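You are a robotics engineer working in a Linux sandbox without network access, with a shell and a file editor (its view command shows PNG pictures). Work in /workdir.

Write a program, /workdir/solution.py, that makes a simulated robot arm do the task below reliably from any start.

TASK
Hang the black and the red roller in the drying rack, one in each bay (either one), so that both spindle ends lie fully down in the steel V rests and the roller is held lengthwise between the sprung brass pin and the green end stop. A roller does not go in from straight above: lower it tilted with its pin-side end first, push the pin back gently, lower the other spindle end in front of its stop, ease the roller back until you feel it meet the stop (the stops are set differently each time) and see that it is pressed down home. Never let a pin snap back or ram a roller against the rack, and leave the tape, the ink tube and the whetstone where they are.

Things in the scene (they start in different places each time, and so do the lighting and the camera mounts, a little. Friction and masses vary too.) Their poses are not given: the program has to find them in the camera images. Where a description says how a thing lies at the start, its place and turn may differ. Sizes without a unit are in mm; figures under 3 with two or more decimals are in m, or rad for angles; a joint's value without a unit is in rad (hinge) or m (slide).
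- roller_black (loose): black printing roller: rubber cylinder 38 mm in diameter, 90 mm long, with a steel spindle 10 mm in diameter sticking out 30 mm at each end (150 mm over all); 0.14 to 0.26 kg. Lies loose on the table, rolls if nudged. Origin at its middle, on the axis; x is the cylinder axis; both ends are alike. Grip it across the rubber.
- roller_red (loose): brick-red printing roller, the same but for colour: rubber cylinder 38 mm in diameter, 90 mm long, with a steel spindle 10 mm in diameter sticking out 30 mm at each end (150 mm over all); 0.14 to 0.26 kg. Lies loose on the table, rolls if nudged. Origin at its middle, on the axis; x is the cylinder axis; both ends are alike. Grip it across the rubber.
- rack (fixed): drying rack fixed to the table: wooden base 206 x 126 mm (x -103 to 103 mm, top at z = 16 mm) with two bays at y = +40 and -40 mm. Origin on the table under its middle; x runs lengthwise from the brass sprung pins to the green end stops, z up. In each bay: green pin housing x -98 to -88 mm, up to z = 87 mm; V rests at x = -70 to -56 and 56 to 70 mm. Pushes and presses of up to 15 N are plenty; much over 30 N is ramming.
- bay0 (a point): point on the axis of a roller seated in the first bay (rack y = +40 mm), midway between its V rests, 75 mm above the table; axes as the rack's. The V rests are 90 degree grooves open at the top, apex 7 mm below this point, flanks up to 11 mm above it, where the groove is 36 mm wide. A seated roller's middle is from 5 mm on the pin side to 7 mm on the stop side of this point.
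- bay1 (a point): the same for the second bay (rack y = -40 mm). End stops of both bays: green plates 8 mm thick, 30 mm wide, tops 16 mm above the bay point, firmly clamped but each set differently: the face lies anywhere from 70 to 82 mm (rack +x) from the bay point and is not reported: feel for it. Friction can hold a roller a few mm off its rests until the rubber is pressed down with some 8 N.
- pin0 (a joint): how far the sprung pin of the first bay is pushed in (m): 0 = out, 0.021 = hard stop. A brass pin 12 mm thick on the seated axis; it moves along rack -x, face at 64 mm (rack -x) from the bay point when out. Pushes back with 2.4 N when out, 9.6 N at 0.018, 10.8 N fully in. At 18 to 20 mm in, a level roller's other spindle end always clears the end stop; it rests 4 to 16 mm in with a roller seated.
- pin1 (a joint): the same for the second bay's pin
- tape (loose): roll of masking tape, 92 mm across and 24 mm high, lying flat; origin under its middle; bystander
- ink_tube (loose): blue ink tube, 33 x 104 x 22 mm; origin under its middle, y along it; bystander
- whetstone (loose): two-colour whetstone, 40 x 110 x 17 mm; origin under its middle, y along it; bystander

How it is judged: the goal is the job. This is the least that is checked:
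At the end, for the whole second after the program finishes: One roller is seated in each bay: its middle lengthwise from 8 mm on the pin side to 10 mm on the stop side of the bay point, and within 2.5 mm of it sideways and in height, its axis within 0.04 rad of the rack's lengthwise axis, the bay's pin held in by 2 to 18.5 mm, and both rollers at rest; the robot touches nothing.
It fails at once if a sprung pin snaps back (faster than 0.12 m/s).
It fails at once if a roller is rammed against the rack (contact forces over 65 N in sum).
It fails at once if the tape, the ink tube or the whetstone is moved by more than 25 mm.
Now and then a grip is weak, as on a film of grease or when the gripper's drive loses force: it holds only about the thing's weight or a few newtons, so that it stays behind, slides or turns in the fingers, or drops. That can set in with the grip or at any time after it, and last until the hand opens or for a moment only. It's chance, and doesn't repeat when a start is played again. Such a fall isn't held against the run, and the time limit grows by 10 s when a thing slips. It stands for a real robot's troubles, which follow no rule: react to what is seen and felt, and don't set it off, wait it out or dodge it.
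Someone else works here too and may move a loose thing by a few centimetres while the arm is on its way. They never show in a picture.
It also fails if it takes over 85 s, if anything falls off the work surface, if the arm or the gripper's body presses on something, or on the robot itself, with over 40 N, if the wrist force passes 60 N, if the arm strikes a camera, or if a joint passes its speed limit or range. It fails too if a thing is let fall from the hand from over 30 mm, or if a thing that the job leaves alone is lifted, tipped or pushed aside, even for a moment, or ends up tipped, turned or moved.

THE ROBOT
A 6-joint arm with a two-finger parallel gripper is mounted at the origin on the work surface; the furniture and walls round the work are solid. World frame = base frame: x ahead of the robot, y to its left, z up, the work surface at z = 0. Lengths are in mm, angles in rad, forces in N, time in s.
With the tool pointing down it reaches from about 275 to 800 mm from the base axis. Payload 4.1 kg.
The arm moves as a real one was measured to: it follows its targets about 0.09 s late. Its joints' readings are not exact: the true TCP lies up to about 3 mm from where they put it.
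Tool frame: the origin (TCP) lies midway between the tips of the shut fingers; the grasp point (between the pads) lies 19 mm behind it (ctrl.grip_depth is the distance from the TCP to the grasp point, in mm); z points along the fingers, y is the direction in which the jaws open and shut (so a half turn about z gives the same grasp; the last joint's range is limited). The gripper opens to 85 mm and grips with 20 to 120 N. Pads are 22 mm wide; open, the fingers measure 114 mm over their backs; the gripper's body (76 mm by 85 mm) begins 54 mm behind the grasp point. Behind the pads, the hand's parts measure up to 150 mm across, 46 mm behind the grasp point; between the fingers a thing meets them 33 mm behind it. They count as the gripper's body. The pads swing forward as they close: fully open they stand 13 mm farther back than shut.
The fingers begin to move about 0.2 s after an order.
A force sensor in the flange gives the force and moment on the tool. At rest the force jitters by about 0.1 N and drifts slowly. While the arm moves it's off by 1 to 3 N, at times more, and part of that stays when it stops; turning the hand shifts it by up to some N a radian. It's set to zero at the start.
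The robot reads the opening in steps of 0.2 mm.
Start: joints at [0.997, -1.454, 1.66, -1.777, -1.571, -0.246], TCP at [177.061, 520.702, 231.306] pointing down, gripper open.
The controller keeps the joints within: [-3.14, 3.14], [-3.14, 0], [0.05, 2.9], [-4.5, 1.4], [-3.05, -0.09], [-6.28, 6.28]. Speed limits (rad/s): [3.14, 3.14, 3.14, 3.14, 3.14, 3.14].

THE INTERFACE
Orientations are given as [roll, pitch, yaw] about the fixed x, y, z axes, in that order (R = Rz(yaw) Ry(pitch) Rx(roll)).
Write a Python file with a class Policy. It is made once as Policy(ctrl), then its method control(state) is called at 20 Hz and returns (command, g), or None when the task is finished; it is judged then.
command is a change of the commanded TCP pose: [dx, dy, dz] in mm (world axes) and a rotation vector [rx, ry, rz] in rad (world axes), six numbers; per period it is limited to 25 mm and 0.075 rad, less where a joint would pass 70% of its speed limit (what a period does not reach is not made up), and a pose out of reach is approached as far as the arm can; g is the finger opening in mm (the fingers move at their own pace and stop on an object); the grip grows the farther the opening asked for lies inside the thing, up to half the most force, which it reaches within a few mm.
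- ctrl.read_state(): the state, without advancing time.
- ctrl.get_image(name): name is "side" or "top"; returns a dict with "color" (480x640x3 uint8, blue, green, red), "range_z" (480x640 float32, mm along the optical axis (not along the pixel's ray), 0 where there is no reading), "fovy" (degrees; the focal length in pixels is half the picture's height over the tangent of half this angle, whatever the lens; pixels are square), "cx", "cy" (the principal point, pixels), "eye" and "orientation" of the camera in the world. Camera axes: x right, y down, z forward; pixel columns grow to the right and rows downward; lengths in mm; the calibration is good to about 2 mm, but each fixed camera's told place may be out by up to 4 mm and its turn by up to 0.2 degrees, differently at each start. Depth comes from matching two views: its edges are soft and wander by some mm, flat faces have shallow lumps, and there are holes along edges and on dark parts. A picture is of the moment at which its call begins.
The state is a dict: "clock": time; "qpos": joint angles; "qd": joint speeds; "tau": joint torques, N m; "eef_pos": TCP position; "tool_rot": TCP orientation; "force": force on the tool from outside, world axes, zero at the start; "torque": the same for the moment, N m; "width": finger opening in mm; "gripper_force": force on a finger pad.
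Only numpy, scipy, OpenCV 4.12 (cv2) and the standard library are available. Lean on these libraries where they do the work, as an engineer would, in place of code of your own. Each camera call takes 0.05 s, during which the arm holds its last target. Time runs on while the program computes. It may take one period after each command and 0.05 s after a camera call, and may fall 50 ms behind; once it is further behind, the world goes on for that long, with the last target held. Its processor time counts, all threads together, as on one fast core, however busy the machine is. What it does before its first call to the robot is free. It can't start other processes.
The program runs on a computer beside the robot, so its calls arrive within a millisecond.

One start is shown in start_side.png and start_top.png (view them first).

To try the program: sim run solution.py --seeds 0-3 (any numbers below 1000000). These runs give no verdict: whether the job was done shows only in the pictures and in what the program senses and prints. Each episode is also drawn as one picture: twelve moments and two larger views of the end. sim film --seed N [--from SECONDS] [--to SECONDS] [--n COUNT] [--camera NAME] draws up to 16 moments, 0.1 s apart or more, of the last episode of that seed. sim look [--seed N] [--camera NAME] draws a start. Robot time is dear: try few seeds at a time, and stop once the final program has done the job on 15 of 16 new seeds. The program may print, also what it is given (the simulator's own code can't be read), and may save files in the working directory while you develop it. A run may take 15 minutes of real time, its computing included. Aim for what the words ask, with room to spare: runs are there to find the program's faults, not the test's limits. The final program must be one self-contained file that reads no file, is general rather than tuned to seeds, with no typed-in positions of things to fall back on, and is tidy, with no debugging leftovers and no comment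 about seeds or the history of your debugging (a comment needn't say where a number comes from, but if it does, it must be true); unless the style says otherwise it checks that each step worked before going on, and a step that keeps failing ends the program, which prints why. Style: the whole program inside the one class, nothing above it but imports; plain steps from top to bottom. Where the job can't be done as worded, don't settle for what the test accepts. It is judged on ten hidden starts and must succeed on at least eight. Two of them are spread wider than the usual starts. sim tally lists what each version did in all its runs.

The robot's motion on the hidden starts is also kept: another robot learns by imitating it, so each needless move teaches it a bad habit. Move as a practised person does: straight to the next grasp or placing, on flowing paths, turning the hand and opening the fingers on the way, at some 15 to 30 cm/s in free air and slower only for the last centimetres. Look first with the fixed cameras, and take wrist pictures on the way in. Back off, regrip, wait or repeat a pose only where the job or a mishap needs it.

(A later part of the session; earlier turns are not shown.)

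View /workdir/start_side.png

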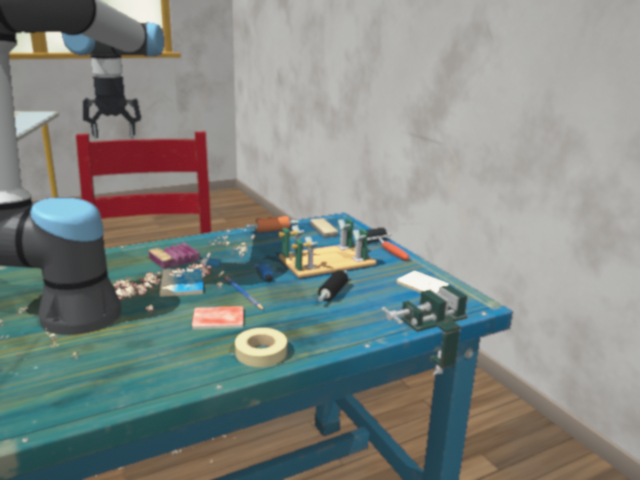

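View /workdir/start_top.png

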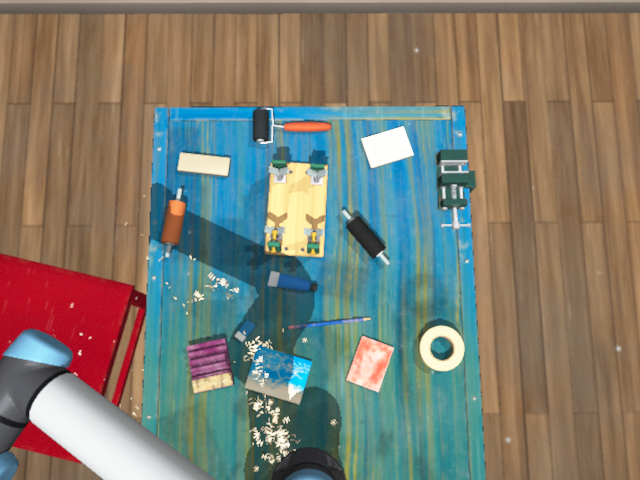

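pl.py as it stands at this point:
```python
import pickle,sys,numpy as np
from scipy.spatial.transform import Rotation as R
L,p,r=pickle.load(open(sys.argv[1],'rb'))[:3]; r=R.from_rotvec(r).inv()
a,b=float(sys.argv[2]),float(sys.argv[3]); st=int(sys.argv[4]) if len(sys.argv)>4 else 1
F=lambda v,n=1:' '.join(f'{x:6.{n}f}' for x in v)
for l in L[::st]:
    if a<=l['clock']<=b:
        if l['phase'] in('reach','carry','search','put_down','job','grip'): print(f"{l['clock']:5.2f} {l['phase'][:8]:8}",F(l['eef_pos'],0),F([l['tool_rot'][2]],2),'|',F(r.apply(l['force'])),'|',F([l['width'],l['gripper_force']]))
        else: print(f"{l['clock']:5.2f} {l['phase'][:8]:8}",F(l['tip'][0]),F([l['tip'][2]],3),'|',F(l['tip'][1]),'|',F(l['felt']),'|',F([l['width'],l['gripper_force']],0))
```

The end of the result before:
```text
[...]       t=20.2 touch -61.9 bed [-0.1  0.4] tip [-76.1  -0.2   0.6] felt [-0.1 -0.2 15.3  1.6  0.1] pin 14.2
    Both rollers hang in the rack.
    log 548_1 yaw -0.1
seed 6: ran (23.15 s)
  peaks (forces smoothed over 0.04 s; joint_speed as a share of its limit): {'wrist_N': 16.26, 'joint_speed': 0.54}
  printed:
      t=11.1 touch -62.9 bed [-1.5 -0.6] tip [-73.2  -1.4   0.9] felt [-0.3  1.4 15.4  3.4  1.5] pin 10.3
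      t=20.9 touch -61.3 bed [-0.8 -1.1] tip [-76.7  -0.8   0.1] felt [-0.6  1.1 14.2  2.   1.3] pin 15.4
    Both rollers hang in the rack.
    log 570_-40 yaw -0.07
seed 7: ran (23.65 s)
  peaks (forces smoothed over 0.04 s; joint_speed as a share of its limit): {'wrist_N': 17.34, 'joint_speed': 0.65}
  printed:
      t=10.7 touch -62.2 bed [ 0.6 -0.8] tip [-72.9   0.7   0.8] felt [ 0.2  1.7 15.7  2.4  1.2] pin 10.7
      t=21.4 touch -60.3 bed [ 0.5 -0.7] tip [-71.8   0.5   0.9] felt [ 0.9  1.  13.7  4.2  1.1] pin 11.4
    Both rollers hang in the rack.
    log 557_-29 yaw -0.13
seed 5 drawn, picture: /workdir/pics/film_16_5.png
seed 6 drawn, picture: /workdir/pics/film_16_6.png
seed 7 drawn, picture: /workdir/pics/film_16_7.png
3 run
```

```bash
cd /workdir; python3 pl.py logs/L557_-29.pkl 6.4 11.2;  python3 pl.py logs/L557_-29.pkl 19 21.9; python3 pl.py logs/L548_1.pkl 9 10.5
```

View /workdir/pics/film_16_7.png

```text
 6.40 bed_tip   -61.5    0.2    2.6  0.300 |  -64.2    0.7    4.0 |    2.8   -1.0    0.6    2.6   -1.5 |     36     60
 6.45 bed_tip   -60.2    0.1    2.2  0.300 |  -63.5    0.6    3.7 |    3.0   -0.8    1.4    2.5   -1.1 |     36     60
 6.50 bed_tip   -59.7    0.1    1.7  0.300 |  -62.3    0.6    3.2 |    1.3   -0.0    1.8    0.6   -0.1 |     36     60
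 6.55 bed_tip   -59.7    0.1    1.1  0.300 |  -61.4    0.6    2.5 |    1.0    0.4    0.2    0.1    0.1 |     36     60
 6.60 bed_tip   -59.7    0.1    0.5  0.300 |  -60.6    0.6    1.9 |    1.1   -0.1    0.9    0.2    0.0 |     36     60
 6.65 bed_tip   -59.7    0.1   -0.1  0.300 |  -60.3    0.5    1.3 |    1.6    0.6    1.0    0.2    0.1 |     36     60
 6.70 bed_tip   -59.7    0.1   -0.7  0.300 |  -60.2    0.5    0.8 |    1.0    0.4    0.7    0.1    0.1 |     36     60
 6.75 bed_tip   -59.7    0.1   -1.3  0.300 |  -60.2    0.6    0.2 |    0.8    0.1    0.2    0.1    0.1 |     36     60
 6.80 bed_tip   -59.7    0.1   -2.0  0.300 |  -60.2    0.6   -0.4 |    0.7    0.2    0.4    0.0    0.1 |     36     60
 6.85 bed_tip   -59.7    0.1   -2.5  0.300 |  -60.1    0.6   -1.0 |    1.2    0.5    1.4    0.3    0.3 |     36     60
 6.90 bed_tip   -59.7    0.2   -2.8  0.300 |  -60.0    0.6   -1.5 |    1.4    0.8    2.6    0.8    0.5 |     36     60
 6.95 bed_tip   -59.7    0.2   -2.9  0.300 |  -60.0    0.6   -2.0 |    1.3    0.4    3.7    0.9    0.4 |     36     60
 7.00 bed_tip   -59.7    0.2   -2.9  0.300 |  -59.9    0.6   -2.3 |    1.4    0.3    4.4    1.1    0.4 |     36     60
 7.05 push_pin  -61.2    0.2   -1.7  0.292 |  -59.8    0.6   -2.5 |    1.5    0.4    4.7    1.1    0.4 |     36     60
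 7.10 push_pin  -62.7    0.2   -0.5  0.284 |  -60.0    0.6   -2.5 |    3.4    0.6    4.6    2.9    0.4 |     36     60
 7.15 push_pin  -64.2    0.2    0.7  0.276 |  -60.7    0.6   -1.9 |    2.9    0.4    3.3    2.9    0.5 |     36     60
 7.20 push_pin  -65.7    0.2    0.8  0.268 |  -62.1    0.6   -1.0 |    4.6    0.7    1.3    4.6    0.4 |     36     60
 7.25 push_pin  -67.2    0.2    0.8  0.260 |  -63.5    0.6    0.1 |    4.4    0.4   -0.9    4.1    0.3 |     36     60
 7.30 push_pin  -68.7    0.2    0.8  0.252 |  -65.0    0.6    0.6 |    5.0    0.7   -1.4    4.3    0.2 |     36     60
 7.35 push_pin  -70.2    0.2    0.8  0.244 |  -66.5    0.6    0.8 |    5.8    0.9   -2.4    4.9    0.2 |     36     60
 7.40 push_pin  -71.7    0.2    0.8  0.236 |  -68.0    0.6    0.8 |    5.5    0.8   -2.1    5.6    0.1 |     36     60
 7.45 push_pin  -73.2    0.2    0.8  0.228 |  -69.4    0.6    0.9 |    6.6    0.4   -2.2    6.4    0.1 |     36     60
 7.50 push_pin  -74.7    0.2    0.8  0.220 |  -70.9    0.6    0.9 |    6.5    0.2   -2.2    6.8    0.1 |     36     60
 7.55 push_pin  -76.2    0.2    0.8  0.212 |  -72.3    0.6    0.9 |    7.2   -0.4   -2.2    7.4   -0.0 |     36     60
 7.60 push_pin  -77.4    0.2    0.8  0.204 |  -73.8    0.6    0.9 |    8.1    0.7   -1.8    8.1    0.0 |     36     60
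 7.65 push_pin  -78.1    0.2    0.8  0.196 |  -75.2    0.6    1.0 |    9.2    0.6   -2.4    8.7   -0.0 |     36     60
 7.70 push_pin  -79.1    0.2    0.8  0.190 |  -76.5    0.6    1.0 |    8.6    0.6   -1.6    9.1   -0.1 |     36     60
 7.75 push_pin  -79.7    0.2    0.8  0.190 |  -77.4    0.6    1.0 |    9.4    0.6   -2.6    9.6   -0.0 |     36     60
 7.80 push_pin  -80.1    0.2    0.8  0.190 |  -78.2    0.6    1.0 |   10.1    0.7   -1.8   10.1    0.1 |     36     60
 7.85 push_pin  -80.4    0.2    0.8  0.190 |  -78.9    0.5    1.0 |   10.3    0.7   -2.5   10.4    0.1 |     36     60
 7.90 push_pin  -80.8    0.2    0.8  0.190 |  -79.5    0.5    1.0 |    9.9    0.2   -2.4   10.5   -0.1 |     36     60
 7.95 push_pin  -81.2    0.2    0.8  0.190 |  -79.8    0.5    1.1 |   10.0    0.1   -2.1   10.7   -0.3 |     36     60
 8.00 push_pin  -81.5    0.2    0.8  0.190 |  -80.2    0.5    1.1 |   10.2   -0.3   -2.1   11.0   -0.4 |     36     60
 8.05 push_pin  -81.8    0.2    0.8  0.190 |  -80.6    0.5    1.1 |   10.7   -0.3   -2.2   11.1   -0.5 |     36     60
 8.10 push_pin  -82.1    0.2    0.8  0.190 |  -80.9    0.5    1.1 |   10.9   -0.1   -2.6   11.2   -0.4 |     36     60
 8.15 push_pin  -82.4    0.2    0.8  0.190 |  -81.3    0.5    1.1 |   10.6   -0.2   -2.8   11.3   -0.5 |     36     60
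 8.20 push_pin  -82.7    0.2    0.8  0.190 |  -81.5    0.5    1.1 |   10.9   -0.4   -2.9   11.5   -0.4 |     36     60
 8.25 push_pin  -83.0    0.2    0.8  0.190 |  -81.8    0.5    1.1 |   11.1   -0.7   -3.0   11.6   -0.4 |     36     60
 8.30 lower_en  -83.0    0.2    0.8  0.174 |  -82.1    0.5    1.1 |   11.1   -0.9   -2.9   11.7   -0.4 |     36     60
 8.35 lower_en  -83.0    0.2    0.8  0.158 |  -82.5    0.5    1.1 |   11.4   -1.1   -2.6   11.6   -0.7 |     36     60
 8.40 lower_en  -83.0    0.2    0.8  0.142 |  -82.7    0.6    1.1 |   10.7   -0.4   -2.5   11.7   -0.3 |     36     60
 8.45 lower_en  -83.0    0.2    0.8  0.126 |  -82.7    0.6    1.1 |   10.9   -0.0   -2.6   11.6   -0.2 |     36     60
 8.50 lower_en  -83.0    0.2    0.8  0.110 |  -82.7    0.6    1.1 |   10.6   -0.3   -2.5   11.8   -0.2 |     36     60
 8.55 lower_en  -83.0    0.2    0.8  0.094 |  -82.6    0.5    1.1 |   11.0   -0.1   -1.7   11.9   -0.1 |     36     60
 8.60 lower_en  -83.0    0.2    0.8  0.078 |  -82.6    0.5    1.1 |   10.9   -0.3   -1.8   12.1   -0.1 |     36     60
 8.65 lower_en  -83.0    0.2    0.8  0.062 |  -82.6    0.5    1.0 |   10.6    0.1   -2.5   12.2   -0.0 |     36     60
 8.70 lower_en  -83.0    0.2    0.8  0.046 |  -82.6    0.5    1.0 |   10.8    0.0   -2.6   12.4   -0.1 |     36     60
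 8.75 lower_en  -83.0    0.2    0.8  0.030 |  -82.6    0.5    1.0 |   10.7   -0.0   -2.4   12.5   -0.1 |     36     60
 8.80 lower_en  -83.0    0.2    0.8  0.019 |  -82.6    0.5    1.0 |   10.6    0.4   -2.8   12.6    0.1 |     36     60
 8.85 lower_en  -83.0    0.2    0.8  0.013 |  -82.5    0.5    1.0 |   11.2    0.7   -2.9   12.8    0.0 |     36     60
 8.90 lower_en  -83.0    0.2    0.8  0.007 |  -82.5    0.5    1.0 |   11.0    0.1   -2.6   13.0    0.2 |     36     60
 8.95 lower_en  -83.0    0.2    0.8  0.001 |  -82.4    0.5    1.0 |   11.0    0.5   -1.4   13.0    0.4 |     36     61
 9.00 lower_en  -83.0    0.2    0.8  0.000 |  -82.4    0.6    1.0 |   10.8    1.4   -0.6   13.1    0.4 |     36     61
 9.05 meet_sto  -82.2    0.2    0.8  0.000 |  -82.4    0.6    1.1 |   11.0    1.7   -0.5   13.0    0.7 |     36     61
 9.10 meet_sto  -81.8    0.2    0.8  0.000 |  -82.4    0.6    1.1 |    9.0    1.6    1.0   11.0    0.9 |     36     61
 9.15 meet_sto  -81.6    0.2    0.8  0.000 |  -82.1    0.6    1.1 |    6.0    2.1    2.5    8.3    1.5 |     36     61
 9.20 meet_sto  -81.3    0.2    0.8  0.000 |  -81.8    0.7    1.1 |    5.3    2.4    2.7    7.6    1.6 |     36     61
 9.25 meet_sto  -81.1    0.2    0.8  0.000 |  -81.5    0.7    1.1 |    4.9    2.1    2.5    7.4    1.6 |     36     61
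 9.30 meet_sto  -80.8    0.2    0.8  0.000 |  -81.3    0.7    1.1 |    4.4    1.9    2.9    7.1    1.5 |     36     61
 9.35 meet_sto  -80.6    0.2    0.8  0.000 |  -81.0    0.7    1.1 |    4.2    1.9    2.8    6.8    1.6 |     36     61
 9.40 meet_sto  -79.8    0.2    0.8  0.000 |  -80.8    0.7    1.1 |    3.9    1.8    2.7    6.7    1.5 |     36     61
 9.45 meet_sto  -79.0    0.2    0.8  0.000 |  -80.5    0.7    1.1 |    3.2    1.8    2.9    6.3    1.5 |     36     61
 9.50 meet_sto  -78.2    0.2    0.8  0.000 |  -80.0    0.8    1.1 |    2.8    1.7    3.3    5.9    1.6 |     36     61
 9.55 meet_sto  -78.2    0.2    1.1  0.000 |  -79.3    0.8    1.1 |    2.6    2.4    3.5    5.4    1.7 |     36     61
 9.60 meet_sto  -77.4    0.3    1.1  0.000 |  -78.6    0.8    1.1 |    3.0    2.8    3.2    5.7    1.7 |     36     61
 9.65 meet_sto  -76.6    0.3    1.1  0.000 |  -78.2    0.8    1.2 |    4.1    1.7    1.1    7.0    1.2 |     36     61
 9.70 meet_sto  -75.8    0.3    1.1  0.000 |  -77.7    0.8    1.2 |    4.7    1.3    0.8    7.2    1.0 |     36     61
 9.75 meet_sto  -75.0    0.3    1.1  0.000 |  -77.0    0.8    1.2 |    4.2    1.5    0.6    7.1    1.1 |     36     61
 9.80 meet_sto  -74.2    0.3    1.1  0.000 |  -76.2    0.8    1.2 |    3.7    1.2    0.8    6.4    1.2 |     36     61
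 9.85 meet_sto  -73.4    0.3    1.1  0.000 |  -75.4    0.8    1.2 |    3.7    1.2    1.3    6.1    1.2 |     36     61
 9.90 meet_sto  -72.6    0.3    1.1  0.000 |  -74.7    0.8    1.2 |    3.3    1.4    1.6    5.6    1.3 |     36     61
 9.95 meet_sto  -71.8    0.3    1.1  0.000 |  -73.9    0.8    1.2 |    2.7    1.5    2.4    5.0    1.4 |     36     61
10.00 meet_sto  -71.0    0.3    1.1  0.000 |  -73.1    0.8    1.2 |    2.2    2.0    2.3    4.6    1.3 |     36     61
10.05 press_ho  -73.2    0.3    0.9  0.000 |  -72.7    0.8    1.2 |  -10.3    1.5   12.0   -8.3    1.1 |     36     62
10.10 press_ho  -73.4    0.3    0.9  0.000 |  -72.5    0.8    1.3 |  -14.3    1.3   14.9  -11.8    0.8 |     36     62
10.15 press_ho  -73.3    0.3    0.5  0.000 |  -72.8    0.8    1.3 |    1.6    1.1    2.9    4.3    0.9 |     36     61
10.20 press_ho  -73.2    0.3    0.1  0.000 |  -72.9    0.7    1.2 |    7.1    1.1    0.1    9.7    0.9 |     36     61
10.25 press_ho  -73.1    0.3   -0.3  0.000 |  -72.9    0.7    1.0 |    4.9    1.7    5.8    7.4    1.1 |     36     61
10.30 press_ho  -73.2    0.3   -0.3  0.000 |  -72.9    0.7    0.9 |    0.4    1.5   13.5    2.5    1.2 |     36     62
10.35 press_ho  -73.2    0.3   -0.2  0.000 |  -72.8    0.7    0.8 |   -3.6    1.7   18.9   -1.3    1.2 |     36     63
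10.40 press_ho  -73.4    0.3   -0.1  0.000 |  -72.8    0.7    0.8 |   -4.2    1.1   19.8   -1.9    1.1 |     36     63
10.45 press_ho  -73.4    0.3   -0.1  0.000 |  -72.8    0.7    0.8 |   -2.2    1.4   17.2    0.0    1.0 |     36     63
10.50 press_ho  -73.4    0.3   -0.1  0.000 |  -72.9    0.7    0.8 |    0.1    1.5   14.0    2.5    1.0 |     36     63
10.55 press_ho  -73.4    0.3   -0.2  0.000 |  -72.9    0.7    0.8 |    1.3    1.4   13.1    3.6    1.1 |     36     63
10.60 press_ho  -73.4    0.3   -0.3  0.000 |  -72.9    0.7    0.8 |    1.1    1.6   13.9    3.3    1.2 |     36     63
10.65 release   -73.4    0.3   -0.3  0.000 |  -72.9    0.7    0.8 |    0.2    1.7   15.7    2.4    1.2 |     36     63
10.70 release   -73.4    0.3   -0.3  0.000 |  -72.9    0.7    0.8 |   -0.3    1.7   16.4    1.8    1.2 |     36     63
10.75 release   -73.4    0.3   -0.3  0.000 |  -72.9    0.7    0.7 |   -0.6    1.7   16.7    1.7    1.1 |     36     63
10.80 release   -73.4    0.3   -0.3  0.000 |  -72.9    0.7    0.7 |   -0.7    1.5   16.5    1.8    1.2 |     36     63
10.85 release   -73.4    0.3   -0.3  0.000 |  -72.9    0.7    0.8 |   -0.5    1.9   16.5    1.8    1.2 |     36     63
10.90 release   -73.4    0.3   -0.3  0.000 |  -73.4    0.7    0.3 |    0.7    0.7    2.4    2.4    0.0 |     42      0
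10.95 reach       564     11     62   3.01 |   -2.8    0.8    0.1 |   49.5    0.0
11.00 reach       563     11     62   3.01 |   -2.5    1.3   -0.6 |   53.7    0.0
11.05 reach       563     11     63   3.01 |   -2.9    0.9   -0.9 |   54.1    0.0
11.10 reach       563     11     65   3.01 |   -3.0    0.5   -1.6 |   54.1    0.0
11.15 reach       563     11     69   3.01 |   -3.4    0.1   -1.3 |   54.1    0.0
11.20 reach       563     11     76   3.01 |   -3.8    0.2   -0.7 |   54.1    0.0
19.00 push_pin  -79.8    0.1    0.9  0.190 |  -77.6    0.3    1.2 |    9.5   -1.3   -3.1   10.6   -0.9 |     36     60
19.05 push_pin  -80.4    0.1    0.9  0.190 |  -78.4    0.4    1.2 |    9.6   -1.5   -3.2   10.9   -1.2 |     36     60
19.10 push_pin  -80.7    0.1    0.9  0.190 |  -79.1    0.3    1.2 |   10.9   -2.0   -2.8   11.2   -1.4 |     36     60
19.15 push_pin  -81.0    0.1    0.9  0.190 |  -79.7    0.4    1.2 |   10.9   -1.8   -2.8   11.4   -1.4 |     36     60
19.20 lower_en  -81.0    0.1    0.9  0.174 |  -80.1    0.4    1.2 |   11.0   -1.2   -3.1   11.5   -1.2 |     36     60
19.25 lower_en  -81.0    0.1    0.9  0.158 |  -80.5    0.4    1.2 |   10.3   -1.5   -1.9   11.5   -1.5 |     36     60
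19.30 lower_en  -81.0    0.1    0.9  0.142 |  -80.7    0.4    1.2 |   10.8   -0.8   -2.7   11.7   -1.1 |     36     60
19.35 lower_en  -81.0    0.1    0.9  0.126 |  -80.7    0.4    1.2 |   10.3    0.0   -2.1   11.5   -0.8 |     36     60
19.40 lower_en  -81.0    0.1    0.9  0.110 |  -80.7    0.4    1.2 |   10.1   -1.0   -2.7   11.7   -0.8 |     36     60
19.45 lower_en  -81.0    0.1    0.9  0.094 |  -80.6    0.4    1.2 |    9.9   -0.8   -2.8   11.9   -0.8 |     36     60
19.50 lower_en  -81.0    0.1    0.9  0.078 |  -80.6    0.4    1.1 |    9.8   -0.6   -3.4   12.1   -0.8 |     36     60
19.55 lower_en  -81.0    0.1    0.9  0.062 |  -80.6    0.4    1.1 |   10.1   -0.4   -2.8   12.2   -0.8 |     36     60
19.60 lower_en  -81.0    0.1    0.9  0.046 |  -80.6    0.4    1.1 |    9.6   -0.1   -2.7   12.2   -0.8 |     36     60
19.65 lower_en  -81.0    0.1    0.9  0.030 |  -80.6    0.4    1.1 |    9.1   -0.0   -2.5   12.4   -0.7 |     36     60
19.70 lower_en  -81.0    0.1    0.9  0.019 |  -80.6    0.4    1.1 |   10.5   -0.5   -2.5   12.6   -0.8 |     36     60
19.75 lower_en  -81.0    0.1    0.9  0.013 |  -80.6    0.4    1.1 |   10.5   -0.4   -2.3   12.9   -0.7 |     36     60
19.80 lower_en  -81.0    0.1    0.9  0.007 |  -80.5    0.4    1.1 |   10.2   -0.5   -3.2   13.0   -0.6 |     36     60
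19.85 lower_en  -81.0    0.1    0.9  0.001 |  -80.5    0.4    1.1 |   10.8   -0.2   -2.4   13.1   -0.6 |     36     60
19.90 lower_en  -81.0    0.1    0.9  0.000 |  -80.5    0.4    1.1 |   10.2   -0.1   -1.3   13.2   -0.5 |     36     61
19.95 meet_sto  -80.2    0.1    0.9  0.000 |  -80.4    0.4    1.1 |   10.0   -0.1   -0.8   13.1   -0.3 |     36     61
20.00 meet_sto  -79.4    0.1    0.9  0.000 |  -80.4    0.4    1.1 |    8.6   -0.1   -0.5   11.8   -0.3 |     36     61
20.05 meet_sto  -79.6    0.1    0.9  0.000 |  -80.2    0.4    1.1 |    4.5    0.6    2.7    7.4    0.3 |     36     61
20.10 meet_sto  -79.4    0.1    0.9  0.000 |  -79.7    0.5    1.1 |    3.6    1.1    2.9    6.6    0.5 |     36     61
20.15 meet_sto  -79.1    0.1    0.9  0.000 |  -79.5    0.5    1.1 |    3.1    1.2    3.2    6.2    0.5 |     36     61
20.20 meet_sto  -78.9    0.1    0.9  0.000 |  -79.4    0.5    1.1 |    2.8    1.1    3.2    6.0    0.4 |     36     61
20.25 meet_sto  -78.6    0.1    0.9  0.000 |  -79.2    0.5    1.1 |    3.0    1.1    2.8    5.8    0.5 |     36     61
20.30 meet_sto  -78.4    0.1    0.9  0.000 |  -79.0    0.5    1.1 |    2.7    1.2    3.3    5.5    0.5 |     36     61
20.35 meet_sto  -78.1    0.1    0.9  0.000 |  -78.7    0.5    1.1 |    2.6    1.1    2.9    5.3    0.5 |     36     61
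20.40 meet_sto  -77.3    0.1    0.9  0.000 |  -78.5    0.5    1.1 |    2.7    0.9    2.8    5.6    0.5 |     36     61
20.45 meet_sto  -76.5    0.1    0.9  0.000 |  -78.2    0.5    1.1 |    2.0    0.8    3.3    5.1    0.6 |     36     61
20.50 meet_sto  -76.5    0.1    1.2  0.000 |  -77.7    0.6    1.1 |    1.5    1.0    3.6    4.6    0.7 |     36     61
20.55 meet_sto  -75.7    0.1    1.2  0.000 |  -77.0    0.5    1.1 |    2.3    0.9    2.7    5.2    0.7 |     36     61
20.60 meet_sto  -74.9    0.1    1.2  0.000 |  -76.6    0.5    1.2 |    4.0    0.3    0.8    7.0    0.1 |     36     61
20.65 meet_sto  -74.1    0.1    1.2  0.000 |  -76.0    0.5    1.3 |    4.4    0.5    0.0    7.5    0.0 |     36     61
20.70 meet_sto  -73.3    0.1    1.2  0.000 |  -75.4    0.5    1.3 |    3.9    0.2    0.2    7.2    0.2 |     36     61
20.75 meet_sto  -72.5    0.1    1.2  0.000 |  -74.6    0.5    1.3 |    3.4    0.5    1.0    6.6    0.2 |     36     61
20.80 meet_sto  -71.7    0.1    1.2  0.000 |  -73.8    0.5    1.3 |    3.3    0.9    1.2    6.1    0.3 |     36     61
20.85 meet_sto  -70.9    0.1    1.2  0.000 |  -73.0    0.5    1.3 |    2.7    1.0    1.4    5.7    0.4 |     36     61
20.90 meet_sto  -70.1    0.1    1.2  0.000 |  -72.3    0.5    1.3 |    2.0    1.3    1.6    5.2    0.5 |     36     61
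20.95 press_ho  -72.0    0.1    0.9  0.000 |  -71.6    0.5    1.3 |   -6.0    1.2    7.1   -3.0    0.7 |     36     61
21.00 press_ho  -72.2    0.1    0.8  0.000 |  -71.4    0.5    1.3 |  -11.2    1.8   12.5   -8.1    1.0 |     36     62
21.05 press_ho  -72.2    0.1    0.4  0.000 |  -71.7    0.5    1.3 |    0.9    0.2    5.1    4.2    0.2 |     36     62
21.10 press_ho  -72.1    0.1   -0.0  0.000 |  -71.8    0.5    1.2 |    4.9    0.2    3.9    8.4    0.2 |     36     61
21.15 press_ho  -72.1    0.1   -0.3  0.000 |  -71.8    0.5    1.0 |    2.9    0.5    9.2    6.2    0.8 |     36     61
21.20 press_ho  -72.2    0.1   -0.3  0.000 |  -71.7    0.5    0.9 |   -1.1    1.3   15.9    2.3    1.3 |     36     62
21.25 press_ho  -72.2    0.1   -0.1  0.000 |  -71.7    0.5    0.8 |   -3.4    1.6   19.7   -0.1    1.6 |     36     62
21.30 press_ho  -72.3    0.1   -0.0  0.000 |  -71.7    0.4    0.8 |   -2.9    1.4   18.8    0.4    1.5 |     36     63
21.35 press_ho  -72.4    0.1   -0.0  0.000 |  -71.7    0.5    0.8 |   -0.9    1.3   15.8    2.5    1.2 |     36     63
21.40 release   -72.4    0.1   -0.0  0.000 |  -71.8    0.5    0.9 |    0.9    1.0   13.7    4.2    1.1 |     36     63
21.45 release   -72.4    0.1   -0.0  0.000 |  -71.8    0.5    0.9 |    1.6    1.3   13.4    4.9    1.1 |     36     62
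21.50 release   -72.4    0.1   -0.0  0.000 |  -71.8    0.5    0.9 |    1.6    1.1   13.5    4.9    1.1 |     36     62
21.55 release   -72.4    0.1   -0.0  0.000 |  -71.8    0.4    0.9 |    1.7    1.3   13.5    4.9    1.1 |     36     62
21.60 release   -72.4    0.1   -0.0  0.000 |  -71.8    0.4    0.8 |    1.6    0.9   13.6    5.0    1.1 |     36     62
21.65 release   -72.4    0.1   -0.0  0.000 |  -72.3    0.5    0.4 |   -0.4    0.1    2.2    2.3    0.1 |     42      0
21.70 job         554    -68     62   3.01 |   -3.3   -0.2    0.2 |   49.5    0.0
21.75 job         554    -68     62   3.01 |   -3.2    0.0   -0.4 |   53.7    0.0
21.80 job         554    -68     63   3.01 |   -3.0   -0.3   -0.9 |   54.1    0.0
21.85 job         554    -68     65   3.01 |   -2.9    0.3   -0.7 |   54.1    0.0
21.90 job         554    -68     70   3.01 |   -2.6   -0.3   -0.9 |   54.1    0.0
 9.00 meet_sto  -76.2    0.3    2.1  0.000 |  -77.8    0.2    2.1 |    8.2    0.2   -3.5   11.2    0.3 |     36     60
 9.05 meet_sto  -75.4    0.3    2.1  0.000 |  -77.0    0.2    2.1 |    7.8    0.6   -3.2   10.9    0.5 |     36     60
 9.10 meet_sto  -74.6    0.3    2.1  0.000 |  -76.2    0.2    2.0 |    7.3    0.5   -3.0   10.7    0.5 |     36     60
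 9.15 meet_sto  -73.8    0.3    2.1  0.000 |  -75.5    0.3    2.0 |    7.5    1.1   -2.4   10.3    0.7 |     36     60
 9.20 meet_sto  -73.0    0.3    2.1  0.000 |  -74.7    0.3    2.0 |    7.8    0.8   -2.7   10.2    0.6 |     36     60
 9.25 meet_sto  -72.2    0.3    2.1  0.000 |  -73.9    0.3    2.0 |    7.3    0.9   -2.3    9.9    0.6 |     36     60
 9.30 meet_sto  -71.4    0.3    2.1  0.000 |  -73.1    0.3    2.0 |    6.9    0.7   -2.1    9.6    0.6 |     36     60
 9.35 meet_sto  -70.6    0.3    2.1  0.000 |  -72.3    0.3    2.0 |    7.0    0.7   -1.8    9.3    0.5 |     36     60
 9.40 meet_sto  -69.8    0.3    2.1  0.000 |  -71.6    0.3    2.0 |    6.5    0.6   -2.5    9.0    0.5 |     36     60
 9.45 meet_sto  -69.0    0.3    2.1  0.000 |  -70.8    0.3    2.0 |    5.8    0.4   -2.5    8.7    0.5 |     36     60
 9.50 meet_sto  -68.2    0.3    2.1  0.000 |  -70.0    0.3    2.0 |    5.6   -0.1   -2.4    8.3    0.3 |     36     60
 9.55 meet_sto  -67.4    0.3    2.1  0.000 |  -69.2    0.3    2.0 |    5.1    0.4   -2.2    8.0    0.3 |     36     60
 9.60 meet_sto  -67.9    0.3    2.1  0.000 |  -68.5    0.3    2.0 |    4.6   -0.0   -0.8    6.5    0.3 |     36     60
 9.65 press_ho  -68.6    0.3    1.8  0.000 |  -68.2    0.3    2.0 |   -6.6   -0.1    7.4   -4.3   -0.1 |     36     61
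 9.70 press_ho  -68.7    0.3    1.4  0.000 |  -68.2    0.3    2.0 |   -4.0    0.0    5.5   -1.5   -0.2 |     36     61
 9.75 press_ho  -68.7    0.3    1.0  0.000 |  -68.3    0.3    1.9 |    0.9   -0.1    2.8    3.6   -0.1 |     36     61
 9.80 press_ho  -68.7    0.3    0.6  0.000 |  -68.4    0.2    1.6 |    4.3    0.2    0.5    6.5    0.0 |     36     61
 9.85 press_ho  -68.6    0.3    0.2  0.000 |  -68.5    0.3    1.3 |    4.8    0.3    0.8    6.9    0.1 |     36     61
 9.90 press_ho  -68.6    0.3   -0.1  0.000 |  -68.4    0.2    0.9 |    1.7    0.8    6.2    3.8    0.3 |     36     61
 9.95 press_ho  -68.6    0.3   -0.2  0.000 |  -68.3    0.3    0.8 |   -1.9    0.6   12.4   -0.1    0.5 |     36     62
10.00 press_ho  -68.8    0.3   -0.2  0.000 |  -68.3    0.3    0.6 |   -5.0    0.7   17.0   -3.0    0.3 |     36     62
10.05 press_ho  -68.9    0.3   -0.1  0.000 |  -68.3    0.3    0.6 |   -5.1    0.6   17.8   -3.3    0.2 |     36     62
10.10 press_ho  -69.0    0.3   -0.1  0.000 |  -68.3    0.3    0.6 |   -3.4    0.7   16.0   -1.6    0.2 |     36     62
10.15 press_ho  -69.0    0.3   -0.2  0.000 |  -68.4    0.3    0.6 |   -1.2    0.7   13.8    0.5    0.3 |     36     62
10.20 press_ho  -69.0    0.3   -0.3  0.000 |  -68.4    0.3    0.5 |   -0.1    0.5   12.8    1.6    0.3 |     36     62
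10.25 press_ho  -69.1    0.3   -0.4  0.000 |  -68.4    0.3    0.5 |   -0.1    0.5   14.0    1.6    0.3 |     36     62
10.30 press_ho  -69.1    0.3   -0.4  0.000 |  -68.4    0.3    0.5 |   -0.6    0.5   15.0    1.1    0.3 |     36     62
10.35 press_ho  -69.1    0.3   -0.4  0.000 |  -68.4    0.3    0.5 |   -1.0    0.8   16.3    0.8    0.3 |     36     62
10.40 press_ho  -69.2    0.3   -0.4  0.000 |  -68.4    0.3    0.4 |   -0.8    0.6   16.1    0.9    0.3 |     36     62
10.45 release   -69.2    0.3   -0.4  0.000 |  -68.4    0.3    0.4 |   -0.1    0.8   15.7    1.4    0.3 |     36     62
10.50 release   -69.2    0.3   -0.4  0.000 |  -68.4    0.3    0.4 |    0.3    1.1   15.4    2.0    0.3 |     36     62
```

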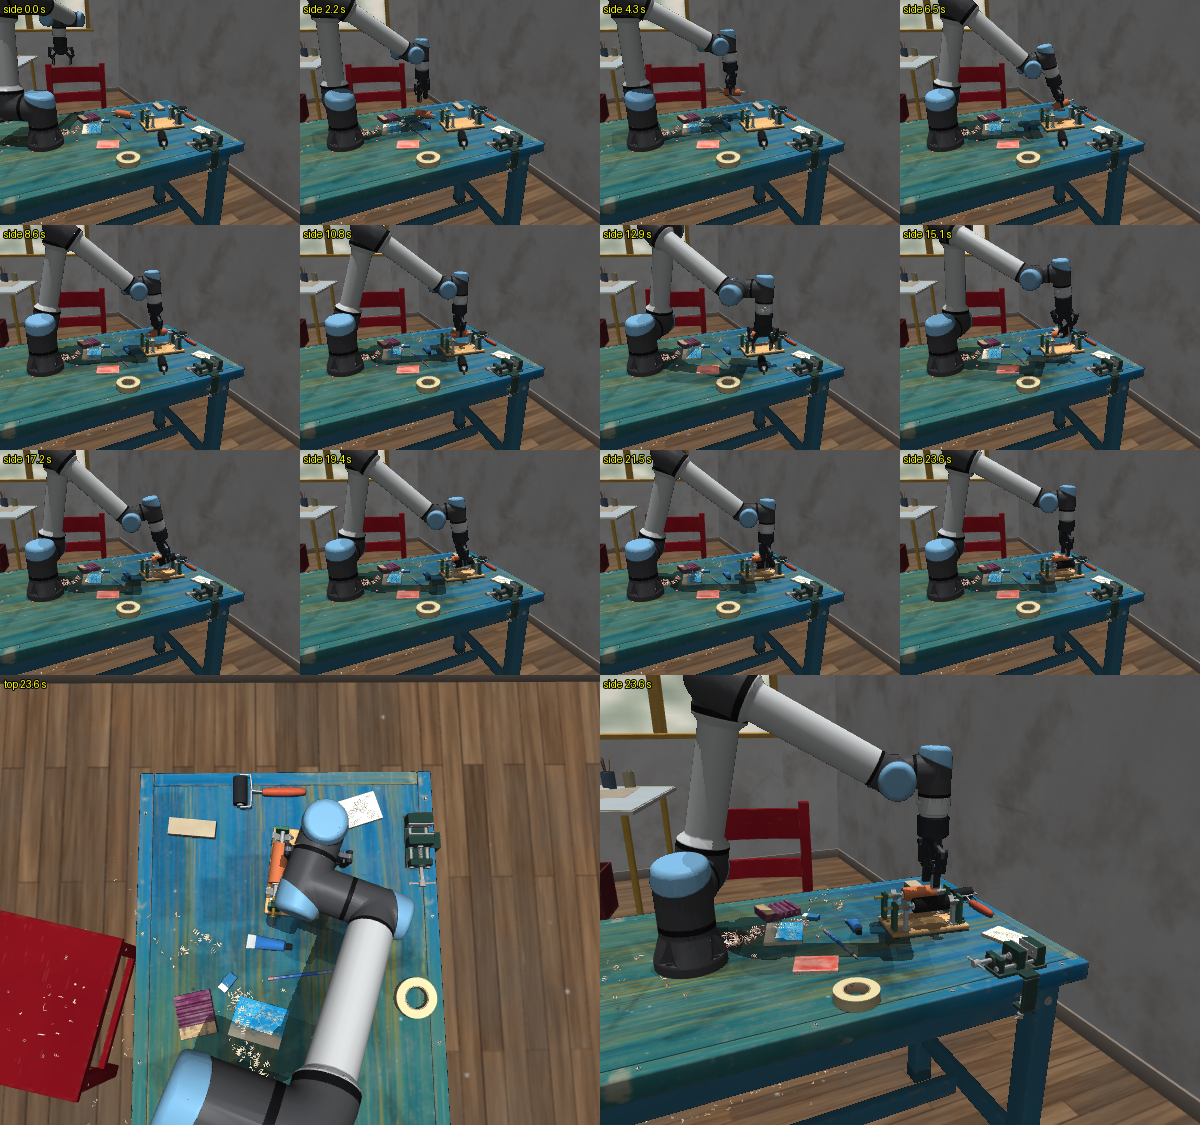

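```bash
cd /workdir; cat > tz.py <<'E'
import pickle,sys,numpy as np
from scipy.spatial.transform import Rotation as R
for f in sys.argv[1:]:
    L,p,r=pickle.load(open(f,'rb')); print(f); z=0
    for a,b in zip(L,L[1:]+L[-1:]):
        if a['phase']=='tare': z=a['torque'][2]
        if a['phase']!=b['phase'] and a['phase'] in('tare','bed_tip','push_pin','lower_end','meet_stop','press_home','release'):
            e=(R.from_euler('xyz',a['tool_rot'])*R.from_rotvec(a['rot']).inv()).as_rotvec()
            print(f"  {a['phase']:10} Tz {a['torque'][2]-z:6.2f} felt {a['felt'].round(1)} roterr {(R.from_rotvec(r).inv().apply(e)*1000).round(1)}  cmd {a['tip'][0].round(1)} {a['tip'][2]:.3f} meas {a['tip'][1].round(1)}")
E
python3 tz.py logs/L548_1.pkl logs/L570_-40.pkl logs/L557_-29.pkl
```

```text
logs/L548_1.pkl
  tare       Tz   0.00 felt [0. 0. 0. 0. 0.] roterr [ 0.1  1.1 -0. ]  cmd [-53.   0.  15.] 0.300 meas [-53.3   0.   14.7]
  bed_tip    Tz  -0.00 felt [0.2 0.4 4.6 0.5 0.4] roterr [ 0.1 -0.3 -0. ]  cmd [-59.4   0.3  -1.3] 0.300 meas [-59.3   0.2  -1.1]
  push_pin   Tz   0.02 felt [ 9.8 -0.7 -2.7 11.2 -0.6] roterr [-0.  -2.  -0.2]  cmd [-82.6   0.3   2.1] 0.190 meas [-81.    0.1   2.3]
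  lower_end  Tz  -0.01 felt [11.1  0.8 -3.4 13.9  0.1] roterr [  0.1 -12.6  -0.2]  cmd [-82.6   0.3   2.1] 0.000 meas [-81.9   0.2   2.1]
  meet_stop  Tz  -0.04 felt [ 4.6 -0.  -0.8  6.5  0.3] roterr [ 0.1 -0.4 -0.1]  cmd [-67.9   0.3   2.1] 0.000 meas [-68.5   0.3   2. ]
  press_home Tz   0.00 felt [-0.8  0.6 16.1  0.9  0.3] roterr [-0.2 -2.6  0.1]  cmd [-69.2   0.3  -0.4] 0.000 meas [-68.4   0.3   0.4]
  release    Tz  -0.03 felt [ 0.6 -0.2  2.4  2.6 -0. ] roterr [-0.  -1.2  0. ]  cmd [-69.2   0.3  -0.4] 0.000 meas [-68.9   0.3  -0. ]
  tare       Tz   0.00 felt [-0.4 -0.1  0.3 -0.  -0.1] roterr [0.2 1.  0. ]  cmd [-52.    0.3  15.5] 0.300 meas [-52.2   0.3  15.3]
  bed_tip    Tz   0.02 felt [-0.3 -0.5  4.8  0.3 -0.2] roterr [-0.1 -0.2 -0.1]  cmd [-59.4  -0.1  -1.2] 0.300 meas [-59.4  -0.1  -1.2]
  push_pin   Tz   0.02 felt [10.  -1.3 -1.9 11.4 -1.1] roterr [-0.1 -1.8  0. ]  cmd [-82.7  -0.1   2. ] 0.190 meas [-81.1  -0.2   2.1]
  lower_end  Tz   0.06 felt [10.7 -0.7 -3.6 13.7 -0.5] roterr [ -0.  -12.7  -0.1]  cmd [-82.7  -0.1   2. ] 0.000 meas [-81.9  -0.1   2. ]
  meet_stop  Tz   0.01 felt [ 7.7 -0.8 -1.9  9.3 -0.4] roterr [ 0.  -1.1 -0.1]  cmd [-75.8  -0.1   2. ] 0.000 meas [-76.3  -0.1   1.9]
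  press_home Tz   0.01 felt [ 0.4 -0.2 13.8  2.3 -0. ] roterr [-0.6 -2.3  0. ]  cmd [-76.8  -0.1  -0.2] -0.000 meas [-76.2  -0.2   0.7]
  release    Tz  -0.05 felt [ 1.4 -0.   2.5  2.7  0.1] roterr [-0.3 -1.1  0. ]  cmd [-76.8  -0.1  -0.2] -0.000 meas [-76.6  -0.1   0.2]
logs/L570_-40.pkl
  tare       Tz   0.00 felt [0. 0. 0. 0. 0.] roterr [ 0.2  1.  -0. ]  cmd [-53.   0.  15.] 0.300 meas [-53.3   0.   14.7]
  bed_tip    Tz   0.01 felt [ 1.  -0.2  4.5  0.7 -0.2] roterr [-0.1 -0.4 -0.1]  cmd [-60.4  -1.4  -2.4] 0.300 meas [-60.3  -1.4  -2.2]
  push_pin   Tz   0.06 felt [10.3 -1.3 -2.5 11.4 -1.4] roterr [-0.3 -2.  -0. ]  cmd [-83.7  -1.4   1. ] 0.190 meas [-82.2  -1.6   1.2]
  lower_end  Tz   0.11 felt [10.4 -1.6 -3.  13.2 -0.3] roterr [ -0.1 -13.   -0. ]  cmd [-83.7  -1.4   1. ] 0.000 meas [-82.9  -1.5   1.1]
  meet_stop  Tz   0.33 felt [-0.4  1.1  1.7  3.3  1.3] roterr [ 0.2 -0.5  0.4]  cmd [-71.6  -1.4   1.3] 0.000 meas [-73.6  -1.3   1.4]
  press_home Tz   0.31 felt [-0.2  1.1 14.7  3.8  1.5] roterr [-0.3 -3.5  0.4]  cmd [-74.2  -1.4  -0.2] 0.000 meas [-73.2  -1.4   0.9]
  release    Tz   0.04 felt [-0.8 -0.4  0.9  2.3  0.1] roterr [-0.2 -1.6  0.2]  cmd [-74.2  -1.4  -0.2] 0.000 meas [-73.8  -1.4   0.3]
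  tare       Tz   0.00 felt [-0.1 -0.3  1.1  0.2 -0. ] roterr [0.2 0.7 0.1]  cmd [-52.5  -1.5  14.4] 0.300 meas [-52.6  -1.4  14.2]
  bed_tip    Tz  -0.01 felt [0.8 0.7 4.5 0.9 0.2] roterr [-0.3 -0.9  0.1]  cmd [-58.8  -0.7  -2.9] 0.300 meas [-58.5  -0.9  -2.6]
  push_pin   Tz   0.07 felt [10.  -1.1 -2.7 11.2 -0.9] roterr [-0.2 -2.2  0.2]  cmd [-81.9  -0.7   0.5] 0.190 meas [-80.3  -0.9   0.8]
  lower_end  Tz   0.06 felt [10.3  0.1 -1.3 12.6 -0.1] roterr [ -0.1 -13.2   0.1]  cmd [-81.9  -0.7   0.5] 0.000 meas [-81.   -0.8   0.7]
  meet_stop  Tz   0.01 felt [1.3 0.8 0.5 3.9 0.5] roterr [ 0.  -0.9  0.1]  cmd [-76.2  -0.7   0.5] 0.000 meas [-76.7  -0.7   0.6]
  press_home Tz  -0.00 felt [-1.4  1.2 14.7  1.1  1.4] roterr [-0.7 -2.8  0.1]  cmd [-77.6  -0.7  -0.9] 0.000 meas [-76.7  -0.9   0.1]
  release    Tz   0.04 felt [-0.6  0.4 -0.6  2.1  0.3] roterr [-0.4 -1.4  0.1]  cmd [-77.6  -0.7  -0.9] 0.000 meas [-77.2  -0.8  -0.4]
logs/L557_-29.pkl
  tare       Tz   0.00 felt [0. 0. 0. 0. 0.] roterr [ 0.5  0.6 -1.4]  cmd [-53.   0.  15.] 0.300 meas [-53.4   0.4  14.9]
  bed_tip    Tz   0.01 felt [1.4 0.3 4.4 1.1 0.4] roterr [ 0.5 -0.4 -1.4]  cmd [-59.7   0.2  -2.9] 0.300 meas [-59.9   0.6  -2.3]
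  push_pin   Tz   0.03 felt [11.1 -0.7 -3.  11.6 -0.4] roterr [ 0.2 -2.  -1.6]  cmd [-83.    0.2   0.8] 0.190 meas [-81.8   0.5   1.1]
  lower_end  Tz   0.00 felt [10.8  1.4 -0.6 13.1  0.4] roterr [  0.1 -13.1  -1.5]  cmd [-83.    0.2   0.8] 0.000 meas [-82.4   0.6   1. ]
  meet_stop  Tz   0.16 felt [2.2 2.  2.3 4.6 1.3] roterr [ 0.3 -0.6 -1.1]  cmd [-71.    0.3   1.1] 0.000 meas [-73.1   0.8   1.2]
  press_home Tz   0.18 felt [ 1.1  1.6 13.9  3.3  1.2] roterr [-0.  -3.1 -1.1]  cmd [-73.4   0.3  -0.3] 0.000 meas [-72.9   0.7   0.8]
  release    Tz   0.00 felt [0.7 0.7 2.4 2.4 0. ] roterr [-0.  -1.4 -1.3]  cmd [-73.4   0.3  -0.3] 0.000 meas [-73.4   0.7   0.3]
  tare       Tz   0.00 felt [ 0.8 -0.1 -0.3 -0.   0. ] roterr [ 0.6  0.7 -1.4]  cmd [-52.1   0.6  14.2] 0.300 meas [-52.6   1.1  14.1]
  bed_tip    Tz  -0.01 felt [-0.2  0.3  4.5  0.5 -0.2] roterr [ 0.2 -0.4 -1.4]  cmd [-57.8   0.1  -2.5] 0.300 meas [-58.    0.5  -2.3]
  push_pin   Tz   0.04 felt [10.9 -1.8 -2.8 11.4 -1.4] roterr [ 0.  -2.  -1.4]  cmd [-81.    0.1   0.9] 0.190 meas [-79.7   0.4   1.2]
  lower_end  Tz   0.06 felt [10.2 -0.1 -1.3 13.2 -0.5] roterr [ -0.1 -12.9  -1.4]  cmd [-81.    0.1   0.9] 0.000 meas [-80.5   0.4   1.1]
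  meet_stop  Tz   0.18 felt [2.  1.3 1.6 5.2 0.5] roterr [ 0.1 -0.5 -1.2]  cmd [-70.1   0.1   1.2] 0.000 meas [-72.3   0.5   1.3]
  press_home Tz   0.17 felt [-0.9  1.3 15.8  2.5  1.2] roterr [-0.5 -3.  -1.1]  cmd [-72.4   0.1  -0. ] 0.000 meas [-71.7   0.5   0.8]
  release    Tz   0.02 felt [-0.4  0.1  2.2  2.3  0.1] roterr [-0.2 -1.3 -1.3]  cmd [-72.4   0.1  -0. ] 0.000 meas [-72.3   0.5   0.4]
```

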